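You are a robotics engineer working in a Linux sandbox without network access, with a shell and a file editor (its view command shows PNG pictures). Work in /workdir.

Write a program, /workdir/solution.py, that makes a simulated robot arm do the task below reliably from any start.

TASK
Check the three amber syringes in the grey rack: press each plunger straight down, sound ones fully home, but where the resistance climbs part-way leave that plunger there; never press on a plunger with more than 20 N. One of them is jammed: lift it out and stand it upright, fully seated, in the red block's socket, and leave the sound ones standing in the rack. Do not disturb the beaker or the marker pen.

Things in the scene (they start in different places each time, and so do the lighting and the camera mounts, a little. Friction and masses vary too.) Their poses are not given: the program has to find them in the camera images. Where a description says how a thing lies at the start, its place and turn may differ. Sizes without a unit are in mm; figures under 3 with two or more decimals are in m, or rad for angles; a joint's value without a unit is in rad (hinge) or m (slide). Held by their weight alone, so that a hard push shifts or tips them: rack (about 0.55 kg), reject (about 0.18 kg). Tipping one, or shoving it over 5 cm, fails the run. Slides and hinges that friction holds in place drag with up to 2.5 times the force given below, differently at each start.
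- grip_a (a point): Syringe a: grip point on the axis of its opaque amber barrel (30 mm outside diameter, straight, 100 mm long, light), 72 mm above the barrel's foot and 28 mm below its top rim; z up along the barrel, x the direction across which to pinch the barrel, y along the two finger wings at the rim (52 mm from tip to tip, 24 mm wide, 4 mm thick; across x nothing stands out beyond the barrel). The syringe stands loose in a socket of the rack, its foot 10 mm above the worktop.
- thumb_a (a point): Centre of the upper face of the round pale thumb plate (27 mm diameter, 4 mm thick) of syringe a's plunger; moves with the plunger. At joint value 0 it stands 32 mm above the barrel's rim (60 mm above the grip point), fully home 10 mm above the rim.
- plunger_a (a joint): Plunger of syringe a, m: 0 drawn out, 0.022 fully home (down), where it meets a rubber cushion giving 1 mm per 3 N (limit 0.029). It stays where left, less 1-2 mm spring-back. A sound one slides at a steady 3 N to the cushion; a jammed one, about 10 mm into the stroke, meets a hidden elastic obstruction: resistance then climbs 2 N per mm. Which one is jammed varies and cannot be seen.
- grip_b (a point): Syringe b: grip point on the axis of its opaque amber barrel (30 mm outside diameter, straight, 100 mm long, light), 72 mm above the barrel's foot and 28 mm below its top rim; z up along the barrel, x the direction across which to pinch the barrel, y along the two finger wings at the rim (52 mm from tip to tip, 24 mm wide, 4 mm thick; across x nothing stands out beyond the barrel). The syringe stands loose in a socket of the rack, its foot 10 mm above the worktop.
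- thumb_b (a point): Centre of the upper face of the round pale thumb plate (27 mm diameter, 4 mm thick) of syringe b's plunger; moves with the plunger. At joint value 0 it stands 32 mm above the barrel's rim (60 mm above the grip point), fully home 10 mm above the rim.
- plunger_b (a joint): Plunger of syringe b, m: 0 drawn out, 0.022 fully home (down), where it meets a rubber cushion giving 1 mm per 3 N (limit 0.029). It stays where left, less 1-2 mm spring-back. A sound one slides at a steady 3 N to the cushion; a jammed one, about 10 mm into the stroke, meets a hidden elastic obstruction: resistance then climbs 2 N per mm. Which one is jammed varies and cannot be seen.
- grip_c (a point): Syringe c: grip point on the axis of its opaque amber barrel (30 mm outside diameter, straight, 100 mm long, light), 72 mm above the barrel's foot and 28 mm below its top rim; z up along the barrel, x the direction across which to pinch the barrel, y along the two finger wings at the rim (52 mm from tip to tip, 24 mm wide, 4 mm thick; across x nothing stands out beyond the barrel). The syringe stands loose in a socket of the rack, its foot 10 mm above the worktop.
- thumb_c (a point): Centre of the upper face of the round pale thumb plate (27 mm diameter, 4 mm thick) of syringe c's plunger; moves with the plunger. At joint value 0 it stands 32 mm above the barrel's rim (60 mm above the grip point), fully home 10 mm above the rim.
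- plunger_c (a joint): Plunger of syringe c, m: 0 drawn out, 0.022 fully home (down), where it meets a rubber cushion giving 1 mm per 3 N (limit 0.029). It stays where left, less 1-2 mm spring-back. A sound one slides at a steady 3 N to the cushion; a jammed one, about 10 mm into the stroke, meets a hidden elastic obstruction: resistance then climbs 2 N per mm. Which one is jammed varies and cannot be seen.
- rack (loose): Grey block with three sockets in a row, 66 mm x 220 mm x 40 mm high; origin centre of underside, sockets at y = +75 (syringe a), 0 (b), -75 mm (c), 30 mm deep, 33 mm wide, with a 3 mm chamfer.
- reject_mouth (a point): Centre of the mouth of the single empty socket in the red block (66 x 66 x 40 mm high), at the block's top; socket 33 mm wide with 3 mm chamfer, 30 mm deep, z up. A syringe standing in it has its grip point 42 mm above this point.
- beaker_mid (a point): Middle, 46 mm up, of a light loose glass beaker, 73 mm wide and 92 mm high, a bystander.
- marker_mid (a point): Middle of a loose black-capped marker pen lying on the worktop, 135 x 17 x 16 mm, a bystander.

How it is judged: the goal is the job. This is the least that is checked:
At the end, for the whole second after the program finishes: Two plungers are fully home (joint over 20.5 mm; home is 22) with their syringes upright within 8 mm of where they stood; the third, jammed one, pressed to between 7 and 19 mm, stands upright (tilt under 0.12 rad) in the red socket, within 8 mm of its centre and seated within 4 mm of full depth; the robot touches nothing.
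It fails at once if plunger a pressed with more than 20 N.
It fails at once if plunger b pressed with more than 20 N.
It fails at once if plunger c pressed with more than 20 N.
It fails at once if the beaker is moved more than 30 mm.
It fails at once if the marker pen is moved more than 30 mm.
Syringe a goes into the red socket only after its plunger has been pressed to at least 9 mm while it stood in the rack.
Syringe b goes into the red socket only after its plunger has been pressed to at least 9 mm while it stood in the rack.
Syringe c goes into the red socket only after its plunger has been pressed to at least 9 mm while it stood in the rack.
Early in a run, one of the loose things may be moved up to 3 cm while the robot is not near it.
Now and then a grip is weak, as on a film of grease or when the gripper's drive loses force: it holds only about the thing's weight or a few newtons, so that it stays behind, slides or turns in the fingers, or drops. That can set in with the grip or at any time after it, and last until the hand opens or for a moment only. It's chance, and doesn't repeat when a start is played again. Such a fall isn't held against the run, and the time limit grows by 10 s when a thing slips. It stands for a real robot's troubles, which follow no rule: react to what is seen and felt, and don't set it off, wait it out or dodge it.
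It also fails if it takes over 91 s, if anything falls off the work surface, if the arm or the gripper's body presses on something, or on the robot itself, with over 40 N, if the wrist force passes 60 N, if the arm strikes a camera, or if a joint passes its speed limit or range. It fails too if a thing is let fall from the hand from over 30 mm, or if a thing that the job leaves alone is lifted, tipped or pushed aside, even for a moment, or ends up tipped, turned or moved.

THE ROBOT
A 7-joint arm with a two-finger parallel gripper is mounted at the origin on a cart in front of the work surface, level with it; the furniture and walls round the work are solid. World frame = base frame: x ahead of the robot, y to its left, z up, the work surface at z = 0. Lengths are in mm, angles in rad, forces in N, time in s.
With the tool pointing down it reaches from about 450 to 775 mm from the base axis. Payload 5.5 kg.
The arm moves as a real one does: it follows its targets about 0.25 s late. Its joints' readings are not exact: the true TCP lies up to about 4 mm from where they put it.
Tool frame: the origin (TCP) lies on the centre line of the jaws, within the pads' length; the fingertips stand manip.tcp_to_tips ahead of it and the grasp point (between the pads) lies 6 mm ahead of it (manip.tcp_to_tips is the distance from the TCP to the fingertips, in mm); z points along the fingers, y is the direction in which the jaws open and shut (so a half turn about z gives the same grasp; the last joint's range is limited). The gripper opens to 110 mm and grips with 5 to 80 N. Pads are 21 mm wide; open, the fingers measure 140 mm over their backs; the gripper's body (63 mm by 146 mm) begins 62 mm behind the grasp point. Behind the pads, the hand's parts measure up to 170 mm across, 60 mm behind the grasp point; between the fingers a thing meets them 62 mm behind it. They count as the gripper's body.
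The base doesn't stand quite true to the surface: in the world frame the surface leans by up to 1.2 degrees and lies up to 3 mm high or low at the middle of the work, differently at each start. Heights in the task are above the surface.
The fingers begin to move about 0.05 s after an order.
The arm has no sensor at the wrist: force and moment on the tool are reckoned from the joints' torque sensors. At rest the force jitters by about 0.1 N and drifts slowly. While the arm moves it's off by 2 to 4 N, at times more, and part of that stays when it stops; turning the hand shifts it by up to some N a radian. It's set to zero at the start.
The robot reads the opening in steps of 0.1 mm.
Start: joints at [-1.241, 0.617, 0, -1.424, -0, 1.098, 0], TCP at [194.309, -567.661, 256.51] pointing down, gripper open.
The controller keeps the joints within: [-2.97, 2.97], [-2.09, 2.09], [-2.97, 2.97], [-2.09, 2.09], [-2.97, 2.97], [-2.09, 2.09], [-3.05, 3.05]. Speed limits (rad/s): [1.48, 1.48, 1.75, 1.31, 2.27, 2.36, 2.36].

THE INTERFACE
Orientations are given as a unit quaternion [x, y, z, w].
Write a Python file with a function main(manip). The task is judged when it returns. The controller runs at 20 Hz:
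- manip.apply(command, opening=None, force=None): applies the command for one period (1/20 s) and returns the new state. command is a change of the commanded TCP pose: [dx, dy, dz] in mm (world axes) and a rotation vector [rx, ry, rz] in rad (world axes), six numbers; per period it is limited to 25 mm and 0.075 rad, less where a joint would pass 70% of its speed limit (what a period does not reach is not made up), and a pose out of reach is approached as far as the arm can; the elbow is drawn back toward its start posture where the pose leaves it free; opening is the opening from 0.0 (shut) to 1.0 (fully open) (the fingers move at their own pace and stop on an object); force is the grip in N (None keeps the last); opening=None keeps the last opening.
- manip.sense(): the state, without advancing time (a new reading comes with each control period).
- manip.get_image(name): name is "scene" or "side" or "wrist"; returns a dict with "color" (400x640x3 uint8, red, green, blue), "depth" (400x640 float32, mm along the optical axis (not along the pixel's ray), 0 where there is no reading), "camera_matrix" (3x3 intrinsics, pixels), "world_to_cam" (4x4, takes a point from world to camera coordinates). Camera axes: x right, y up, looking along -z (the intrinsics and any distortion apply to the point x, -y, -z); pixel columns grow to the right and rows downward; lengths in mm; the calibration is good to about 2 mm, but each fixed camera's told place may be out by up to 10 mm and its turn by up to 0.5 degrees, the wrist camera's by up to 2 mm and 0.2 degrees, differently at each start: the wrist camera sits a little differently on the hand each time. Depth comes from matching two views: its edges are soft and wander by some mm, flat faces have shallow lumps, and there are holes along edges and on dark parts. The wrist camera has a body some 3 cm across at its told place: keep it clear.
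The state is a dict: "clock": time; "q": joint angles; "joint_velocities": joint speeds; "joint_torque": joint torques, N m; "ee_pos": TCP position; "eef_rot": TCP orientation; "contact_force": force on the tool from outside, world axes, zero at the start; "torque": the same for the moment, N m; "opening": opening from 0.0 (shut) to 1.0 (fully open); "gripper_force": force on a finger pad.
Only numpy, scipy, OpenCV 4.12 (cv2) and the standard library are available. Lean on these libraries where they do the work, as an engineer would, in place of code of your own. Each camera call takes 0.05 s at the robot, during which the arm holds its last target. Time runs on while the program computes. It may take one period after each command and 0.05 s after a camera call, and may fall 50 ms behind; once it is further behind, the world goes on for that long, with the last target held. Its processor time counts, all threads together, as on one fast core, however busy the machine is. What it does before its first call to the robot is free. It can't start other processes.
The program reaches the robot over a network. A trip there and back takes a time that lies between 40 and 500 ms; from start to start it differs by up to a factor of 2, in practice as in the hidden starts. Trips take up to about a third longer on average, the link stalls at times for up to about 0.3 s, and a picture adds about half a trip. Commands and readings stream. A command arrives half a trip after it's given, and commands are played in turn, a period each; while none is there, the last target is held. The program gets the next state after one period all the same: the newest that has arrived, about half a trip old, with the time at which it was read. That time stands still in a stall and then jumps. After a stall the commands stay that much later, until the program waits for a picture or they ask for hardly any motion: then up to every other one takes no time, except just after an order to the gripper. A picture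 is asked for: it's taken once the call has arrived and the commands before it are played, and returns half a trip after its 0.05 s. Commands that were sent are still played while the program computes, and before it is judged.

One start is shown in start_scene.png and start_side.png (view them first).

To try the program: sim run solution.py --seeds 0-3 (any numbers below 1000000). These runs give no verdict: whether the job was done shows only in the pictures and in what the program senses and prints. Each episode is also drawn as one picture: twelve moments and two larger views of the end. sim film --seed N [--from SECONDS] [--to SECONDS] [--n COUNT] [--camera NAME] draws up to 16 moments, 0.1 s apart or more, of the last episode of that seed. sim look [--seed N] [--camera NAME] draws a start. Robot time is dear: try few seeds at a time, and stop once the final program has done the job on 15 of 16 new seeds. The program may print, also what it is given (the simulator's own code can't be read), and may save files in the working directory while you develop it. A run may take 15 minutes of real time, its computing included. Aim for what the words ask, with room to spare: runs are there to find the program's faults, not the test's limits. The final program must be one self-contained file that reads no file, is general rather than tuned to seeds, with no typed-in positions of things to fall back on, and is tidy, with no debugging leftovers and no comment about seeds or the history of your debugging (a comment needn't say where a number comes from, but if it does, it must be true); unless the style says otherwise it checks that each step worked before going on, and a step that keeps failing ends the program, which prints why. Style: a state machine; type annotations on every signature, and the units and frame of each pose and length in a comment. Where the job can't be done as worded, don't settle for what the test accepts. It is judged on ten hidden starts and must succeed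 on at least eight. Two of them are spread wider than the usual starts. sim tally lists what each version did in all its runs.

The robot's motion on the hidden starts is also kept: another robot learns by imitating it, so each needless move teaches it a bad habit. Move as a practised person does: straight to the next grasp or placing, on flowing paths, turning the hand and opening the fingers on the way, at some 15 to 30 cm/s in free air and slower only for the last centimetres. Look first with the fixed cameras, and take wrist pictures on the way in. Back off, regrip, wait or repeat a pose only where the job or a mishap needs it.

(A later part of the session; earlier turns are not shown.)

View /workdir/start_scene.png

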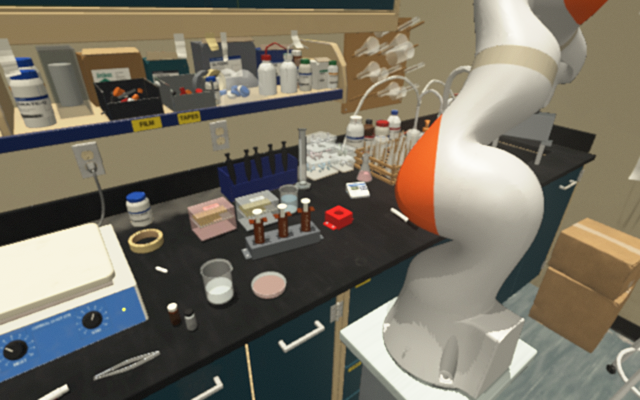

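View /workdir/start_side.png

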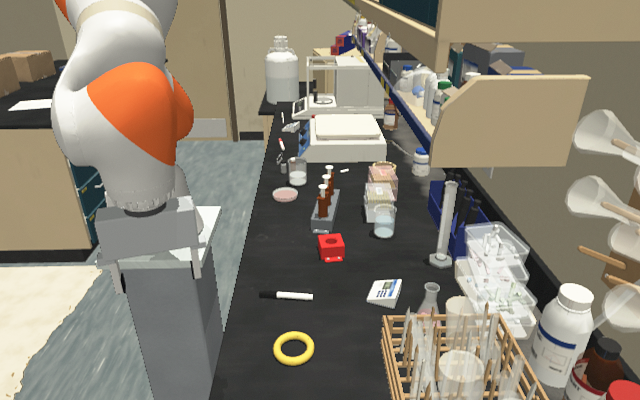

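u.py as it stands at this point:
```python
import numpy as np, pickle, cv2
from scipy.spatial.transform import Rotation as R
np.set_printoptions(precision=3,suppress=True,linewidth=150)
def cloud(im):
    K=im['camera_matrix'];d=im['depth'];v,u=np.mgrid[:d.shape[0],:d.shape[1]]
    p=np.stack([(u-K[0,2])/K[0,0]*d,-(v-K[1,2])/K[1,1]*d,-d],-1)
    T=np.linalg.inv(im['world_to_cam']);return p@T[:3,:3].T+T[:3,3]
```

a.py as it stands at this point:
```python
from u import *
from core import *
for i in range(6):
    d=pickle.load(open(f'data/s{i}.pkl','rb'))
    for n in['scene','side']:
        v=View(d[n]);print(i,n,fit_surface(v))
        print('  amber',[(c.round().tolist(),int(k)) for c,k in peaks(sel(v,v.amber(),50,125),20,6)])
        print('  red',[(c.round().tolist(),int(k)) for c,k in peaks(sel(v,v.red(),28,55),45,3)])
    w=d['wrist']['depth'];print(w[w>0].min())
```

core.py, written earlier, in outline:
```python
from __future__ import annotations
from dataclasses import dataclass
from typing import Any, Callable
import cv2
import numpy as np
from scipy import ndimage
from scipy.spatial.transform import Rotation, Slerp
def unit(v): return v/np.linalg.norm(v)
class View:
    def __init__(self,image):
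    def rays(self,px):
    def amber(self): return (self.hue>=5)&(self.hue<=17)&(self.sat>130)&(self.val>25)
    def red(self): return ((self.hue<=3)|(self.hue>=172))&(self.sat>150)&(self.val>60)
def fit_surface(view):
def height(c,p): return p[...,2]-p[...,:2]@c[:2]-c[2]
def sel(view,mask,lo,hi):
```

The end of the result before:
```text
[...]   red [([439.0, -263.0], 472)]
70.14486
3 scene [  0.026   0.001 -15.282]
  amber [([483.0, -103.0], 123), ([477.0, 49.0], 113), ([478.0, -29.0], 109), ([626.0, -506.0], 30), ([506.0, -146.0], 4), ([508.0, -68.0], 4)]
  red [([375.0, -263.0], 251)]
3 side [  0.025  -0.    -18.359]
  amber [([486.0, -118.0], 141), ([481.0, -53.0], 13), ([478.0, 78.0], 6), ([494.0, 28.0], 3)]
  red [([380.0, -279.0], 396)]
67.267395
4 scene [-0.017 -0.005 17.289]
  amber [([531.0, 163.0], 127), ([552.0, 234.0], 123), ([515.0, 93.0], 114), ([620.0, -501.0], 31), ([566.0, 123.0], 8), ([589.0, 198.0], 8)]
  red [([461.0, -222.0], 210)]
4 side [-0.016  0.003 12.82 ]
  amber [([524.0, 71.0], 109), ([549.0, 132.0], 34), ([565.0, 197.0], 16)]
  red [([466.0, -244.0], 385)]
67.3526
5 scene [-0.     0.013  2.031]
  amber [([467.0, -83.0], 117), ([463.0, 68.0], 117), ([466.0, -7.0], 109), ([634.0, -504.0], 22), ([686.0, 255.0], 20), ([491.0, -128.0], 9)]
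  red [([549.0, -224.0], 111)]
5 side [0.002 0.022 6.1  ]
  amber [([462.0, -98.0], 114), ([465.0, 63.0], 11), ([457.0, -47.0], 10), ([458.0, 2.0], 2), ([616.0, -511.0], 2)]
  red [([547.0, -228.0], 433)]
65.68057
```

```bash
cd /workdir; ls; cat > motion.py <<'E'
import itertools
def down(yaw):
    c,s=np.cos(yaw),np.sin(yaw)
    return Rotation.from_matrix([[c,s,0],[s,-c,0],[0,0,-1]])
class Arm:
    def __init__(self,m):
        self.m=m;self.s=m.sense();self.pos=self.s['ee_pos'].copy();self.rot=Rotation.from_quat(self.s['eef_rot']);self.log=[]
    def step(self,pos,rot=None,opening=None,force=None):
        rot=self.rot if rot is None else rot
        self.s=s=self.m.apply(np.r_[pos-self.pos,(rot*self.rot.inv()).as_rotvec()],opening,force);self.pos=np.array(pos);self.rot=rot
        self.log.append(np.r_[s['clock'],pos,s['ee_pos'],s['contact_force'],s['opening'],s['gripper_force'],s['q']])
    def line(self,p,rot=None,v=200,opening=None,bulge=0):
        rot=self.rot if rot is None else rot
        p0=self.pos.copy();n=int(max(np.linalg.norm(p-p0)/v,0.5)/DT)+1;sl=Slerp([0,1],Rotation.concatenate([self.rot,rot]))
        for i in range(1,n+1):
            t=i/n;t=t*t*(3-2*t);q=p0+(p-p0)*t;q[:2]+=unit(q[:2])*bulge*4*t*(1-t)
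            self.step(q,sl(t),opening if i==1 else None)
    def wait(self,t,**k):
        for i in range(int(t/DT)): self.step(self.pos,**(k if i==0 else {}))
def main(m):
    import pickle
    D={n:m.get_image(n) for n in['scene','side']};v=View(D['scene']);key=int(D['scene']['color'].sum())%100000;print('key',key)
    pk=sorted([c for c,k in peaks(sel(v,v.amber(),50,125),20,3)],key=lambda c:c[1]);pk=[c+8*unit(c-v.eye[:2]) for c in pk]
    v2=View(D['side']);blk=peaks(sel(v2,v2.red(),28,55),45,1)[0][0]
    d=unit(pk[2]-pk[0]);rot=down(np.arctan2(d[1],d[0]));a=Arm(m)
    try:
        a.line(np.r_[pk[1],215],rot,220,bulge=60)
        D['w0']=m.get_image('wrist');a.wait(.6);D['w1']=m.get_image('wrist');D['s1']=a.s
        w=View(D['w1']);mask=w.valid&(w.points[...,2]>128)&(w.points[...,2]<156)&(w.sat<70)
        lab,n=ndimage.label(mask);pl=sorted([np.median(w.points[lab==i],0) for i in range(1,n+1) if (lab==i).sum()>600],key=lambda p:-p[1]);print(pl)
        for p in pl:
            a.line(p+[0,0,19+12],v=90,opening=0.);a.wait(.5);a.line(p+[0,0,19+5]);a.wait(.6);f0=a.s['contact_force'][2]
            if p is pl[0]:D['w2']=m.get_image('wrist')
            while a.s['contact_force'][2]-f0<11 and a.pos[2]>p[2]+19-28: a.step(a.pos-UP*4*DT)
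            a.wait(.6);print(p[2]+19-a.s['ee_pos'][2],a.s['contact_force'][2]-f0)
            if p[2]+19-a.pos[2]<19.5:j=p
            a.line(p+[0,0,19+12],v=30)
        a.line(np.r_[pk[1],215],v=100,opening=1.);a.wait(.6);D['w3']=m.get_image('wrist')
        a.line(j+[0,0,30],v=100,opening=.55);D['w4']=m.get_image('wrist');a.line(j+[0,0,-54],v=80);a.wait(.3);a.wait(1.,opening=0.,force=25);D['w5']=m.get_image('wrist')
        a.line(np.r_[j[:2],215],v=120);a.line(np.r_[blk+45*d,165]);D['w6']=m.get_image('wrist');a.wait(.6);D['w7']=m.get_image('wrist');D['s7']=a.s
    finally:
        D['log']=np.array(a.log);pickle.dump(D,open(f'/workdir/data/e_{key}.pkl','wb'))
E
cat core.py motion.py > explore.py; time sim run explore.py --seeds 0-1; python3 -c "import matplotlib"
```

```text
a.py
core.py
data
pics
probe.py
start_scene.png
start_side.png
u.py
seed 0: ran (47.15 s)
  peaks (forces smoothed over 0.04 s; joint_speed as a share of its limit): {'wrist_N': 16.57, 'joint_speed': 0.48}
  printed:
    key 3941
    [array([527.71877275, 194.2109025 , 143.10560722]), array([505.54660115, 125.79228005, 143.91035349]), array([483.02907393,  54.61331119, 144.2995051 ])]
    21.203968318593837 15.566953480028625
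    10.908843625008672 14.947181750689952
    24.257880964689264 16.092062303143702
seed 1: ran (48.33 s)
  peaks (forces smoothed over 0.04 s; joint_speed as a share of its limit): {'wrist_N': 33.67, 'joint_speed': 0.46}
  printed:
    key 26162
    [array([552.45545991, 259.64208484, 138.79116094]), array([558.31061551, 185.64217745, 140.70697154]), array([564.69996165, 111.90737318, 138.06212814])]
    11.220338759176002 14.288644493424211
    23.88003097758576 15.06976779722446
    22.08527433555261 15.451889036433517
seed 0 drawn, picture: /workdir/pics/film_8_0.png
seed 1 drawn, picture: /workdir/pics/film_8_1.png
2 run

real	0m49.433s
user	0m0.038s
sys	0m0.008s
Traceback (most recent call last):
  File "<string>", line 1, in <module>
    import matplotlib
ModuleNotFoundError: No module named 'matplotlib'
```

```bash
cd /workdir; cat >> u.py <<'E'
def plot(series,xr,yr,w=620,h=360,xs=5,ys=5):
    im=np.full((h,w,3),255,np.uint8)
    X=lambda x:(np.asarray(x)-xr[0])/(xr[1]-xr[0])*w;Y=lambda y:h-(np.asarray(y)-yr[0])/(yr[1]-yr[0])*h
    for x in np.arange(np.ceil(xr[0]/xs)*xs,xr[1],xs): cv2.line(im,(int(X(x)),0),(int(X(x)),h),(220,)*3);cv2.putText(im,f'{x:g}',(int(X(x)),h-3),0,.4,(0,0,0))
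    for y in np.arange(np.ceil(yr[0]/ys)*ys,yr[1],ys): cv2.line(im,(0,int(Y(y))),(w,int(Y(y))),(220,)*3);cv2.putText(im,f'{y:g}',(2,int(Y(y))),0,.4,(0,0,0))
    for (x,y),c in zip(series,[(0,0,255),(0,160,0),(255,0,0),(0,0,0),(200,0,200),(0,150,200)]): cv2.polylines(im,[np.c_[X(x),Y(y)].astype(np.int32)],False,c,1,cv2.LINE_AA)
    return im
E
cat > a.py <<'E'
from u import *
rows=[];pl=[]
for k in(3941,26162):
    D=pickle.load(open(f'data/e_{k}.pkl','rb'));L=D['log']
    ims=[]
    for n in['w0','w2','w3','w4','w5','w6']:
        P=cloud(D[n]);h=cv2.applyColorMap(np.clip(P[...,2]*1.4,0,255).astype(np.uint8),cv2.COLORMAP_JET);h[D[n]['depth']==0]=0
        ims.append(np.vstack([D[n]['color'][...,::-1],h]))
    cv2.imwrite(f'pics/w{k}.png',np.vstack([np.hstack(ims[:3]),np.hstack(ims[3:])]))
    t=L[:,0]
    pl.append(plot([(t,L[:,9]),(t,L[:,7]),(t,L[:,8]),(t,(L[:,6]-160)/2),(t,L[:,6]-L[:,3]),(t,L[:,10]*20)],(0,48),(-15,25),1900,500,1))
    print(L[-1,10:12]*[110,1],L[-1,1:4]-L[-1,4:7])
cv2.imwrite('pics/f.png',np.vstack(pl))
E
python3 a.py
```

View /workdir/pics/w3941.png

View /workdir/pics/f.png

View /workdir/pics/film_8_1.png

```text
[29.405 24.979] [-0.002 -0.147  0.002]
[28.646 24.689] [ 0.032 -0.134  0.044]
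```

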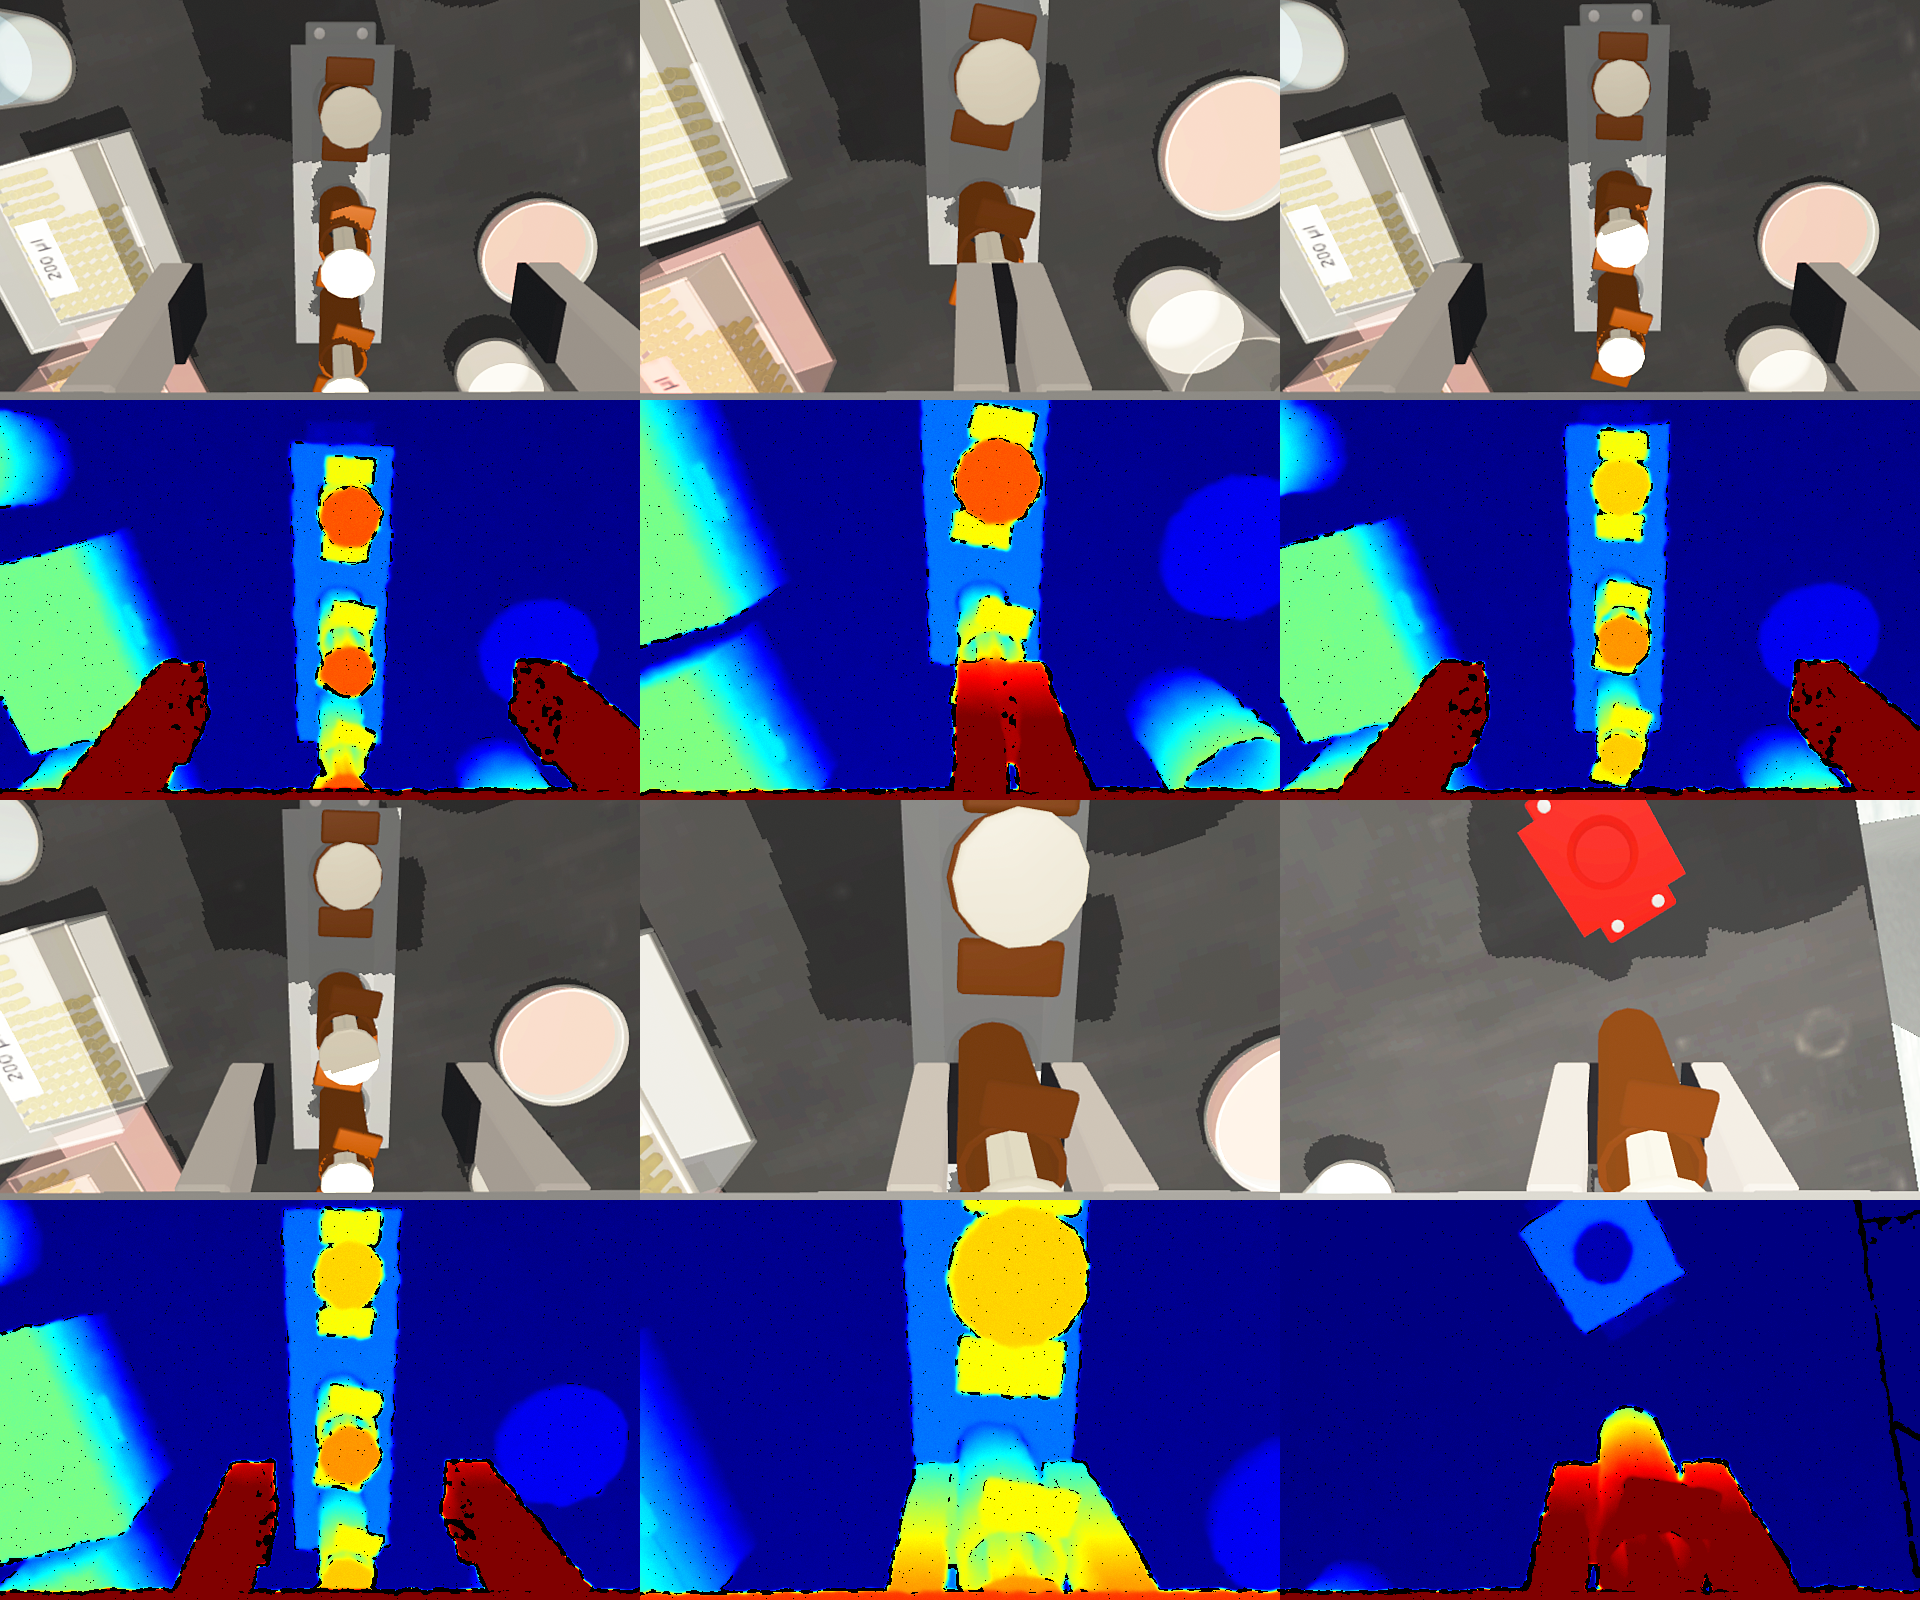

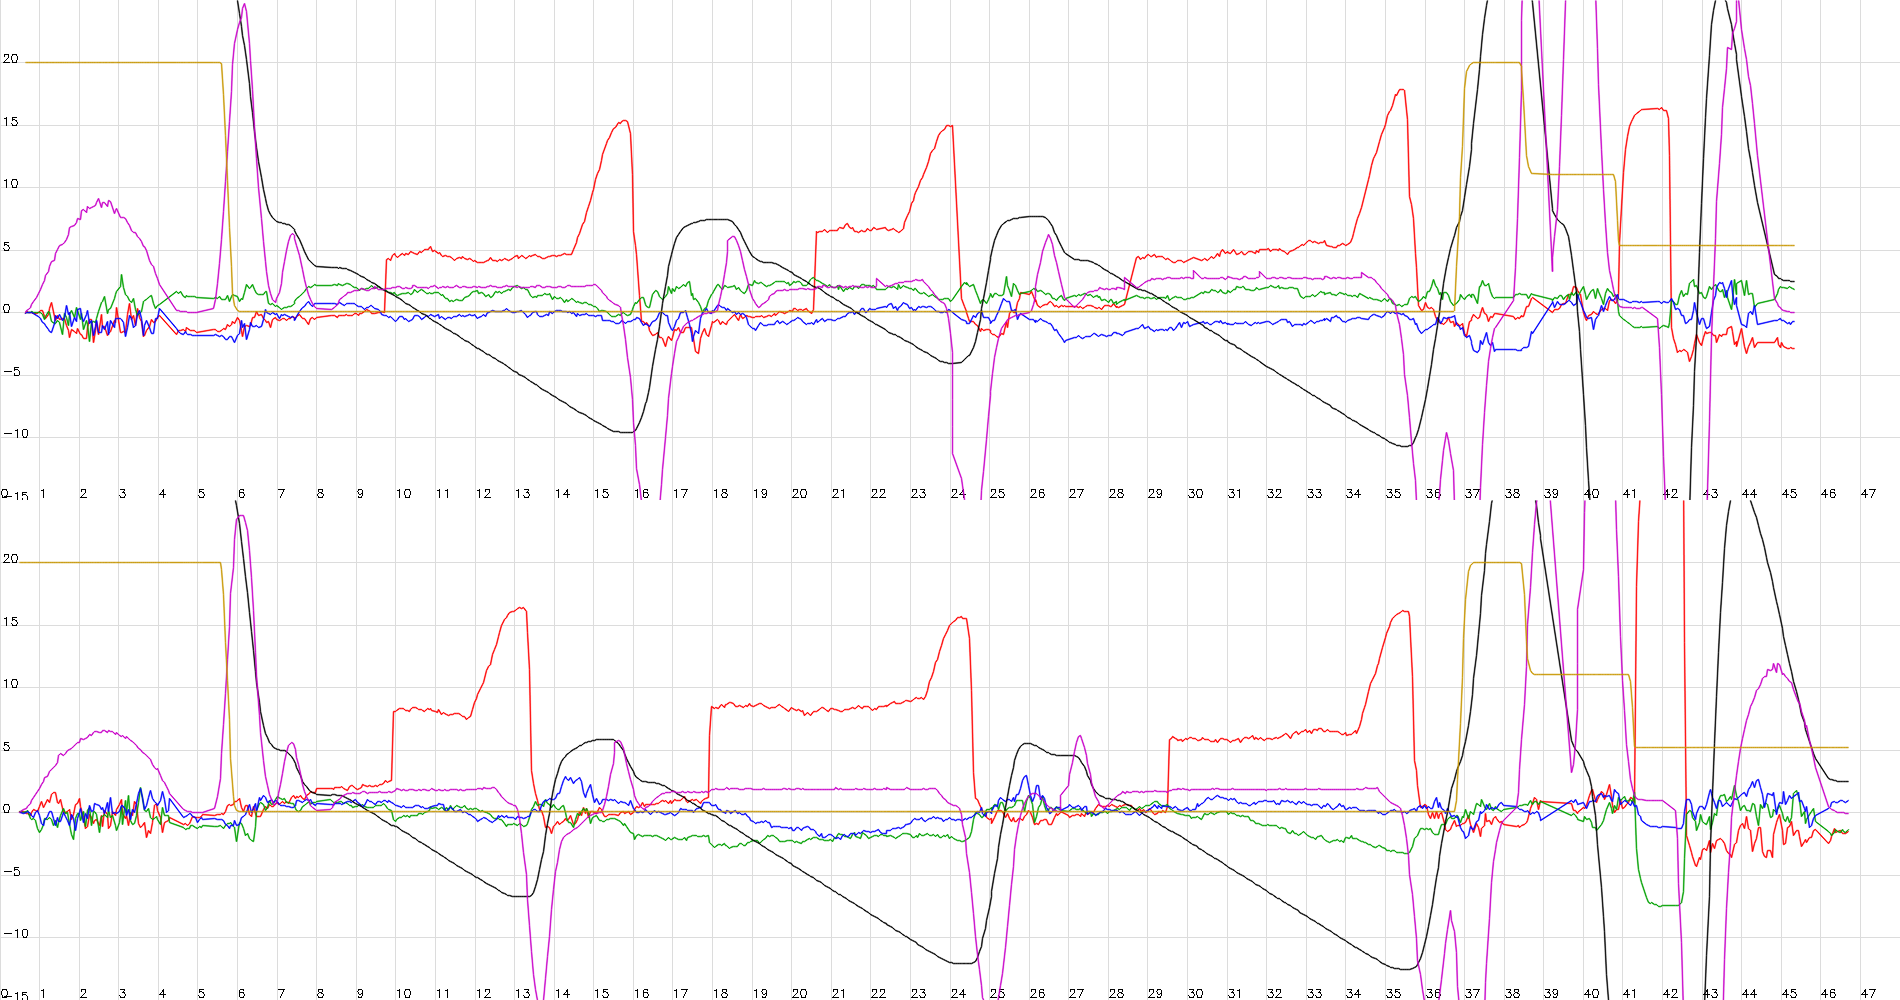

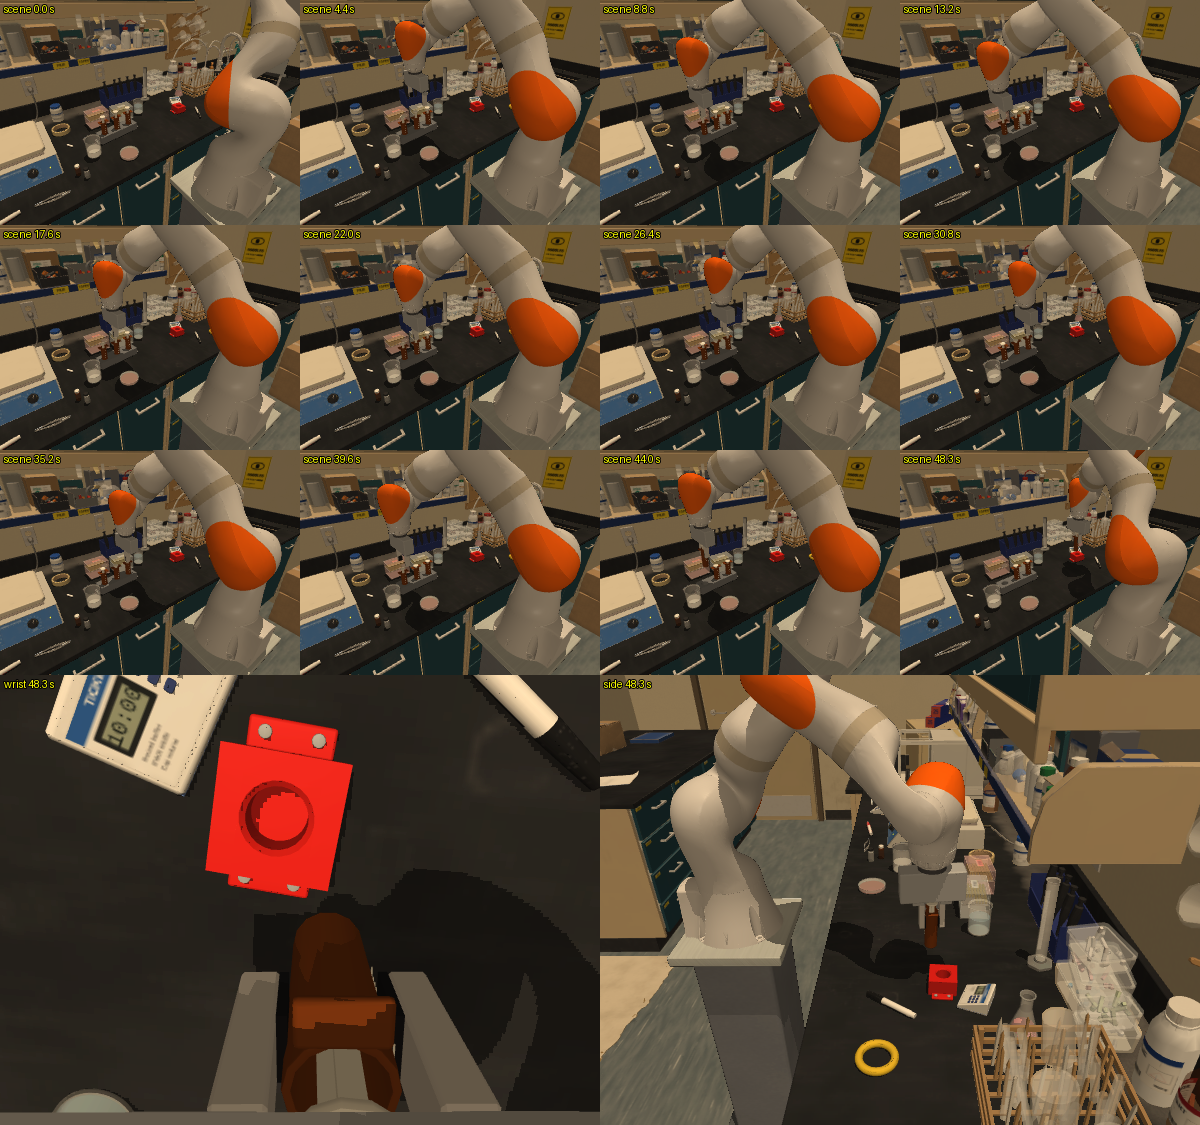

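```bash
cd /workdir; cat > a.py <<'E'
from u import *
from core import *
pl=[]
for k in(3941,26162):
    D=pickle.load(open(f'data/e_{k}.pkl','rb'));L=D['log']
    for n in['w0','w1','w2','w3','w4']:
        w=View(D[n]);c=fit_surface(w);h=height(c,w.points);print(k,n,c,w.eye)
        lab,N=ndimage.label(w.valid&(h>116)&(h<150)&(w.sat<70))
        for i in range(1,N+1):
            if (lab==i).sum()>500:
                p=np.median(w.points[lab==i],0);r=np.linalg.norm(w.points[...,:2]-p[:2],axis=-1)
                m=w.valid&w.amber()&(r>17)&(r<27)&(abs(h-110)<6);m2=w.valid&(r<33)&(abs(h-40)<5)&(r>21)
                print('   ',p,'h %.1f rim %.1f rack %.1f travel %.1f'%(height(c,p),np.median(h[m]),np.median(h[m2]),32-p[2]+np.median(w.points[m][:,2])),'hsv',np.percentile(w.sat[lab==i],[50,99]),np.percentile(w.hue[m],[1,50,99]),np.percentile(w.sat[m],[1,50]))
    t=L[:,0];m=(t>8)&(t<36.3)
    pl.append(plot([(L[m,6]-19,L[m,9])],(110,155),(-5,20),950,500,2,2))
    m=(t>38.5)&(t<42.5);print(np.c_[t,L[:,3],L[:,6],L[:,9],L[:,10]*110,L[:,11]][m][20:62:2])
    for n in ['w5','w6','w7']:
        w=View(D[n]);
        if n!='w5':
            m=w.red()&w.valid&(w.points[...,2]>33)&(w.points[...,2]<50);print(n,cv2.minAreaRect(w.points[m][:,:2].astype(np.float32)),np.median(w.points[m][:,2]),w.eye)
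cv2.imwrite('pics/f.png',np.hstack(pl))
E
python3 a.py 2>/dev/null
```

View /workdir/pics/f.png

```text
3941 w0 [ 0.005  0.011 -0.334] [486.98   29.066 333.666]
    [483.254  54.671 144.232] h 141.7 rim 110.4 rack 40.1 travel 0.6 hsv [39.  44.2] [11. 12. 13.] [187. 203.]
    [505.782 125.187 143.816] h 140.4 rim 110.2 rack 40.2 travel 1.5 hsv [ 0. 48.] [12. 13. 13.] [190. 201.]
    [526.863 189.708 141.897] h 137.7 rim 108.3 rack 40.1 travel 2.7 hsv [37.   51.01] [ 9. 13. 14.] [149.95 233.  ]
3941 w1 [ 0.005  0.011 -0.28 ] [487.284  41.233 332.891]
    [483.04   54.825 144.275] h 141.7 rim 110.3 rack 40.2 travel 0.5 hsv [38. 50.] [11. 12. 13.] [183. 201.]
    [505.541 125.815 143.879] h 140.5 rim 110.2 rack 40.2 travel 1.5 hsv [ 0. 49.] [11. 12. 13.] [209.28 220.  ]
    [527.761 194.404 142.992] h 138.7 rim 110.0 rack 40.2 travel 3.1 hsv [ 1. 48.] [11. 13. 14.] [212.6 227. ]
3941 w2 [ 0.005  0.011 -0.198] [514.122 116.98  285.049]
    [506.037 126.061 144.048] h 140.5 rim 110.3 rack 40.1 travel 1.8 hsv [38. 42.] [11. 12. 13.] [180. 199.]
    [524.961 185.934 149.423] h 145.1 rim 106.8 rack 40.2 travel -6.2 hsv [30. 51.] [11. 13. 13.] [214.16 226.  ]
3941 w3 [ 0.005  0.011 -0.272] [487.202  40.959 332.712]
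    [483.169  54.625 121.297] h 118.8 rim 110.2 rack 40.2 travel 23.4 hsv [38. 41.] [11. 12. 13.] [183. 202.]
    [505.748 126.294 132.507] h 129.1 rim 110.2 rack 40.2 travel 12.9 hsv [ 0.   50.88] [11. 12. 13.] [198.47 220.  ]
    [529.15  196.735 122.895] h 118.6 rim 110.3 rack 40.2 travel 23.6 hsv [ 1. 47.] [11. 13. 14.] [164.88 230.  ]
3941 w4 [ 0.005  0.011 -0.36 ] [490.788  46.605 302.945]
    [483.025  54.806 121.42 ] h 118.8 rim 110.2 rack 40.2 travel 23.4 hsv [37. 42.] [11. 12. 13.] [180. 200.]
    [505.879 126.042 132.654] h 129.1 rim 110.2 rack 40.2 travel 12.9 hsv [40. 49.] [11. 12. 13.] [169.18 218.  ]
    [527.439 193.249 123.146] h 118.7 rim 110.0 rack 40.2 travel 23.0 hsv [ 0. 47.] [10.59 13.   14.  ] [217. 228.]
[[ 40.008 100.955 146.879   0.032  60.547   0.   ]
 [ 40.092  94.17  138.386  -0.616  60.547   0.   ]
 [ 40.208  90.415 126.006  -0.129  60.547   0.   ]
 [ 40.308  89.91  115.781  -0.053  60.547   0.   ]
 [ 40.392  89.91  108.174  -0.064  60.547   0.   ]
 [ 40.508  89.91   99.724   0.311  60.547   0.   ]
 [ 40.617  89.91   94.702   0.134  60.547   0.   ]
 [ 40.7    89.91   92.535   1.026  60.547   0.   ]
 [ 40.808  89.91   91.079   0.729  57.509   0.   ]
 [ 40.892  89.91   90.545   1.483  31.575   1.491]
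 [ 41.008  89.91   90.327  11.18   29.405  24.97 ]
 [ 41.108  89.91   90.285  14.052  29.405  24.973]
 [ 41.208  89.91   90.289  15.244  29.405  24.975]
 [ 41.292  89.91   90.28   15.777  29.405  24.975]
 [ 41.417  89.91   90.258  16.109  29.405  24.976]
 [ 41.492  89.91   90.276  16.202  29.405  24.976]
 [ 41.933  93.098  90.259  16.271  29.405  24.976]
 [ 42.017 101.797  90.257  16.187  29.405  24.975]
 [ 42.142 114.709  90.273  15.518  29.405  24.976]
 [ 42.233 130.54   90.541  -1.195  29.405  24.981]
 [ 42.333 147.991  92.964  -2.527  29.405  24.979]]
w6 ((419.9006042480469, -215.7972869873047), (67.75301361083984, 67.48336791992188), 12.794711112976074) 39.63502276937959 [ 420.662 -211.342  287.102]
w7 ((419.9223937988281, -215.3485107421875), (67.61271667480469, 68.08364868164062), 12.87183952331543) 39.60918551744405 [ 413.127 -235.194  282.859]
26162 w0 [-0.013  0.001  7.241] [577.584  96.902 333.503]
    [564.841 111.962 138.115] h 138.4 rim 109.6 rack 40.1 travel 3.2 hsv [ 4.   33.66] [11. 11. 12.] [159.17 173.  ]
    [558.782 185.638 140.534] h 140.7 rim 109.4 rack 39.9 travel 0.7 hsv [67. 68.] [10. 11. 11.] [157.82 186.  ]
    [552.524 256.884 138.702] h 138.7 rim 109.2 rack 39.7 travel 2.4 hsv [66. 68.] [11. 12. 12.] [208. 224.]
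26162 w1 [-0.013  0.001  7.102] [579.283 107.193 332.875]
    [564.703 111.995 138.036] h 138.4 rim 109.5 rack 40.0 travel 3.1 hsv [ 4.   47.96] [11. 11. 12.] [160. 169.]
    [558.3   185.614 140.673] h 140.9 rim 109.5 rack 39.9 travel 0.6 hsv [66. 69.] [10. 11. 11.] [159. 206.]
    [552.394 259.405 138.677] h 138.8 rim 109.4 rack 39.9 travel 2.6 hsv [66. 68.] [11. 11. 12.] [178.84 216.  ]
26162 w2 [-0.014  0.001  7.025] [570.864 183.407 280.716]
    [558.628 186.76  140.493] h 141.0 rim 109.6 rack 40.0 travel 0.6 hsv [ 5. 47.] [11. 11. 12.] [156. 168.]
    [553.322 249.377 143.218] h 143.6 rim 106.0 rack 40.0 travel -5.5 hsv [58. 68.] [10.   11.   11.85] [168.15 197.  ]
26162 w3 [-0.014  0.001  7.207] [579.3   106.917 332.684]
    [564.412 111.891 117.112] h 117.5 rim 109.5 rack 40.0 travel 24.1 hsv [4. 6.] [11. 11. 12.] [169. 173.]
    [557.858 186.116 116.897] h 117.1 rim 109.4 rack 39.9 travel 24.3 hsv [67. 69.] [10. 11. 11.] [159.52 203.  ]
    [552.005 259.877 128.359] h 128.4 rim 109.3 rack 39.8 travel 12.9 hsv [67. 68.] [11. 11. 12.] [206.06 218.  ]
26162 w4 [-0.014  0.001  6.965] [572.281 171.449 293.944]
    [558.338 186.353 116.803] h 117.3 rim 109.6 rack 40.0 travel 24.4 hsv [3. 4.] [11. 11. 12.] [164. 173.]
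    [552.075 260.49  128.089] h 128.4 rim 109.4 rack 39.9 travel 13.0 hsv [65. 67.] [10. 10. 12.] [163. 187.]
[[ 40.    148.69  168.137   0.399  60.547   0.   ]
 [ 40.092 138.119 166.647   0.549  60.547   0.   ]
 [ 40.2   126.791 164.149   1.721  60.547   0.   ]
 [ 40.3   115.463 159.454   0.941  60.547   0.   ]
 [ 40.367 104.892 154.947   1.034  60.547   0.   ]
 [ 40.5    95.835 143.408   1.555  60.547   0.   ]
 [ 40.592  89.051 134.13    1.404  60.547   0.   ]
 [ 40.7    85.296 122.656   1.24   60.547   0.   ]
 [ 40.792  84.791 113.117  -0.021  60.547   0.   ]
 [ 40.892  84.791 103.648   0.278  60.547   0.   ]
 [ 41.     84.791  95.373   0.336  60.547   0.   ]
 [ 41.1    84.791  90.237   0.605  60.547   0.   ]
 [ 41.2    84.791  87.435   1.194  57.509   0.   ]
 [ 41.292  84.791  86.113   0.79   28.863  16.656]
 [ 41.4    84.791  85.841  23.279  28.646  24.782]
 [ 41.458  84.791  85.806  27.546  28.646  24.813]
 [ 41.592  84.791  85.768  31.8    28.646  24.851]
 [ 41.692  84.791  85.742  33.154  28.646  24.864]
 [ 41.8    84.791  85.732  33.902  28.646  24.869]
 [ 41.9    84.791  85.734  34.142  28.646  24.871]
 [ 41.992  84.791  85.729  34.216  28.646  24.872]]
w6 ((571.4210815429688, -268.808837890625), (56.14280319213867, 67.27470397949219), 85.48438262939453) 39.752958449273535 [ 562.397 -291.676  284.533]
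w7 ((571.3326416015625, -264.92730712890625), (84.17575073242188, 67.58878326416016), 87.22972106933594) 39.83494037981981 [ 561.708 -308.367  282.808]
```

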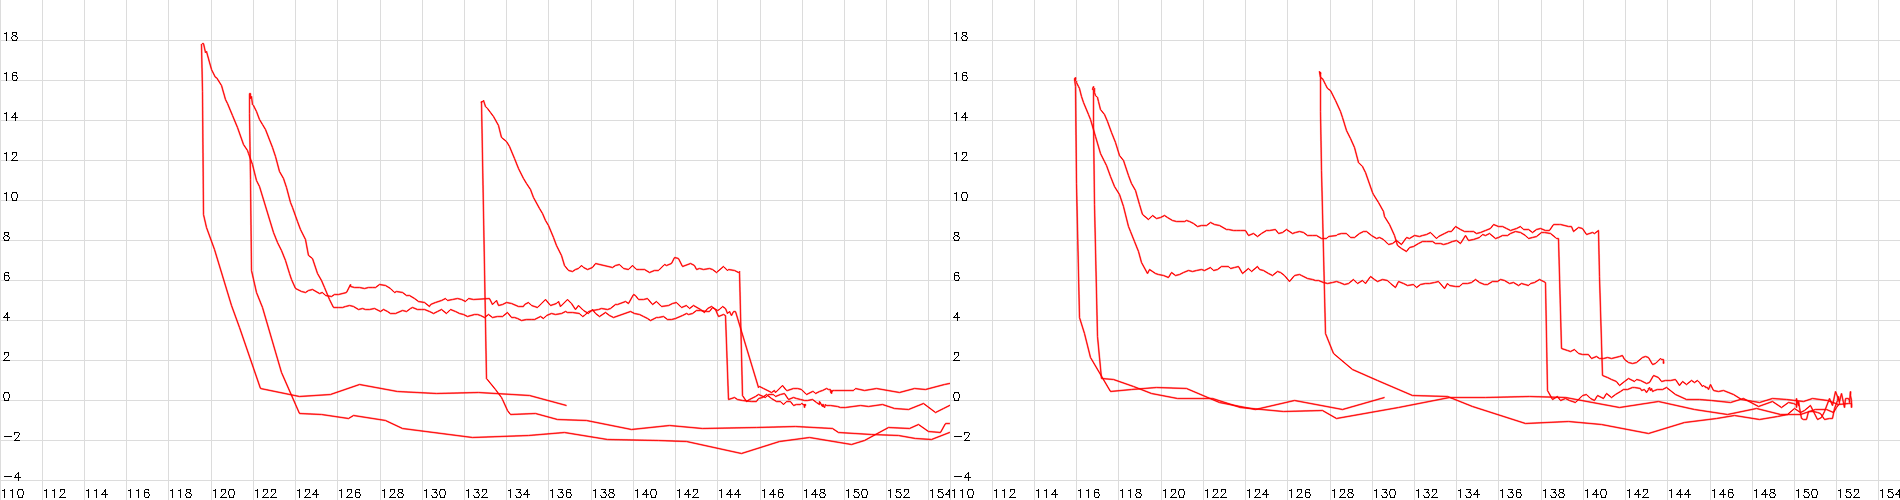

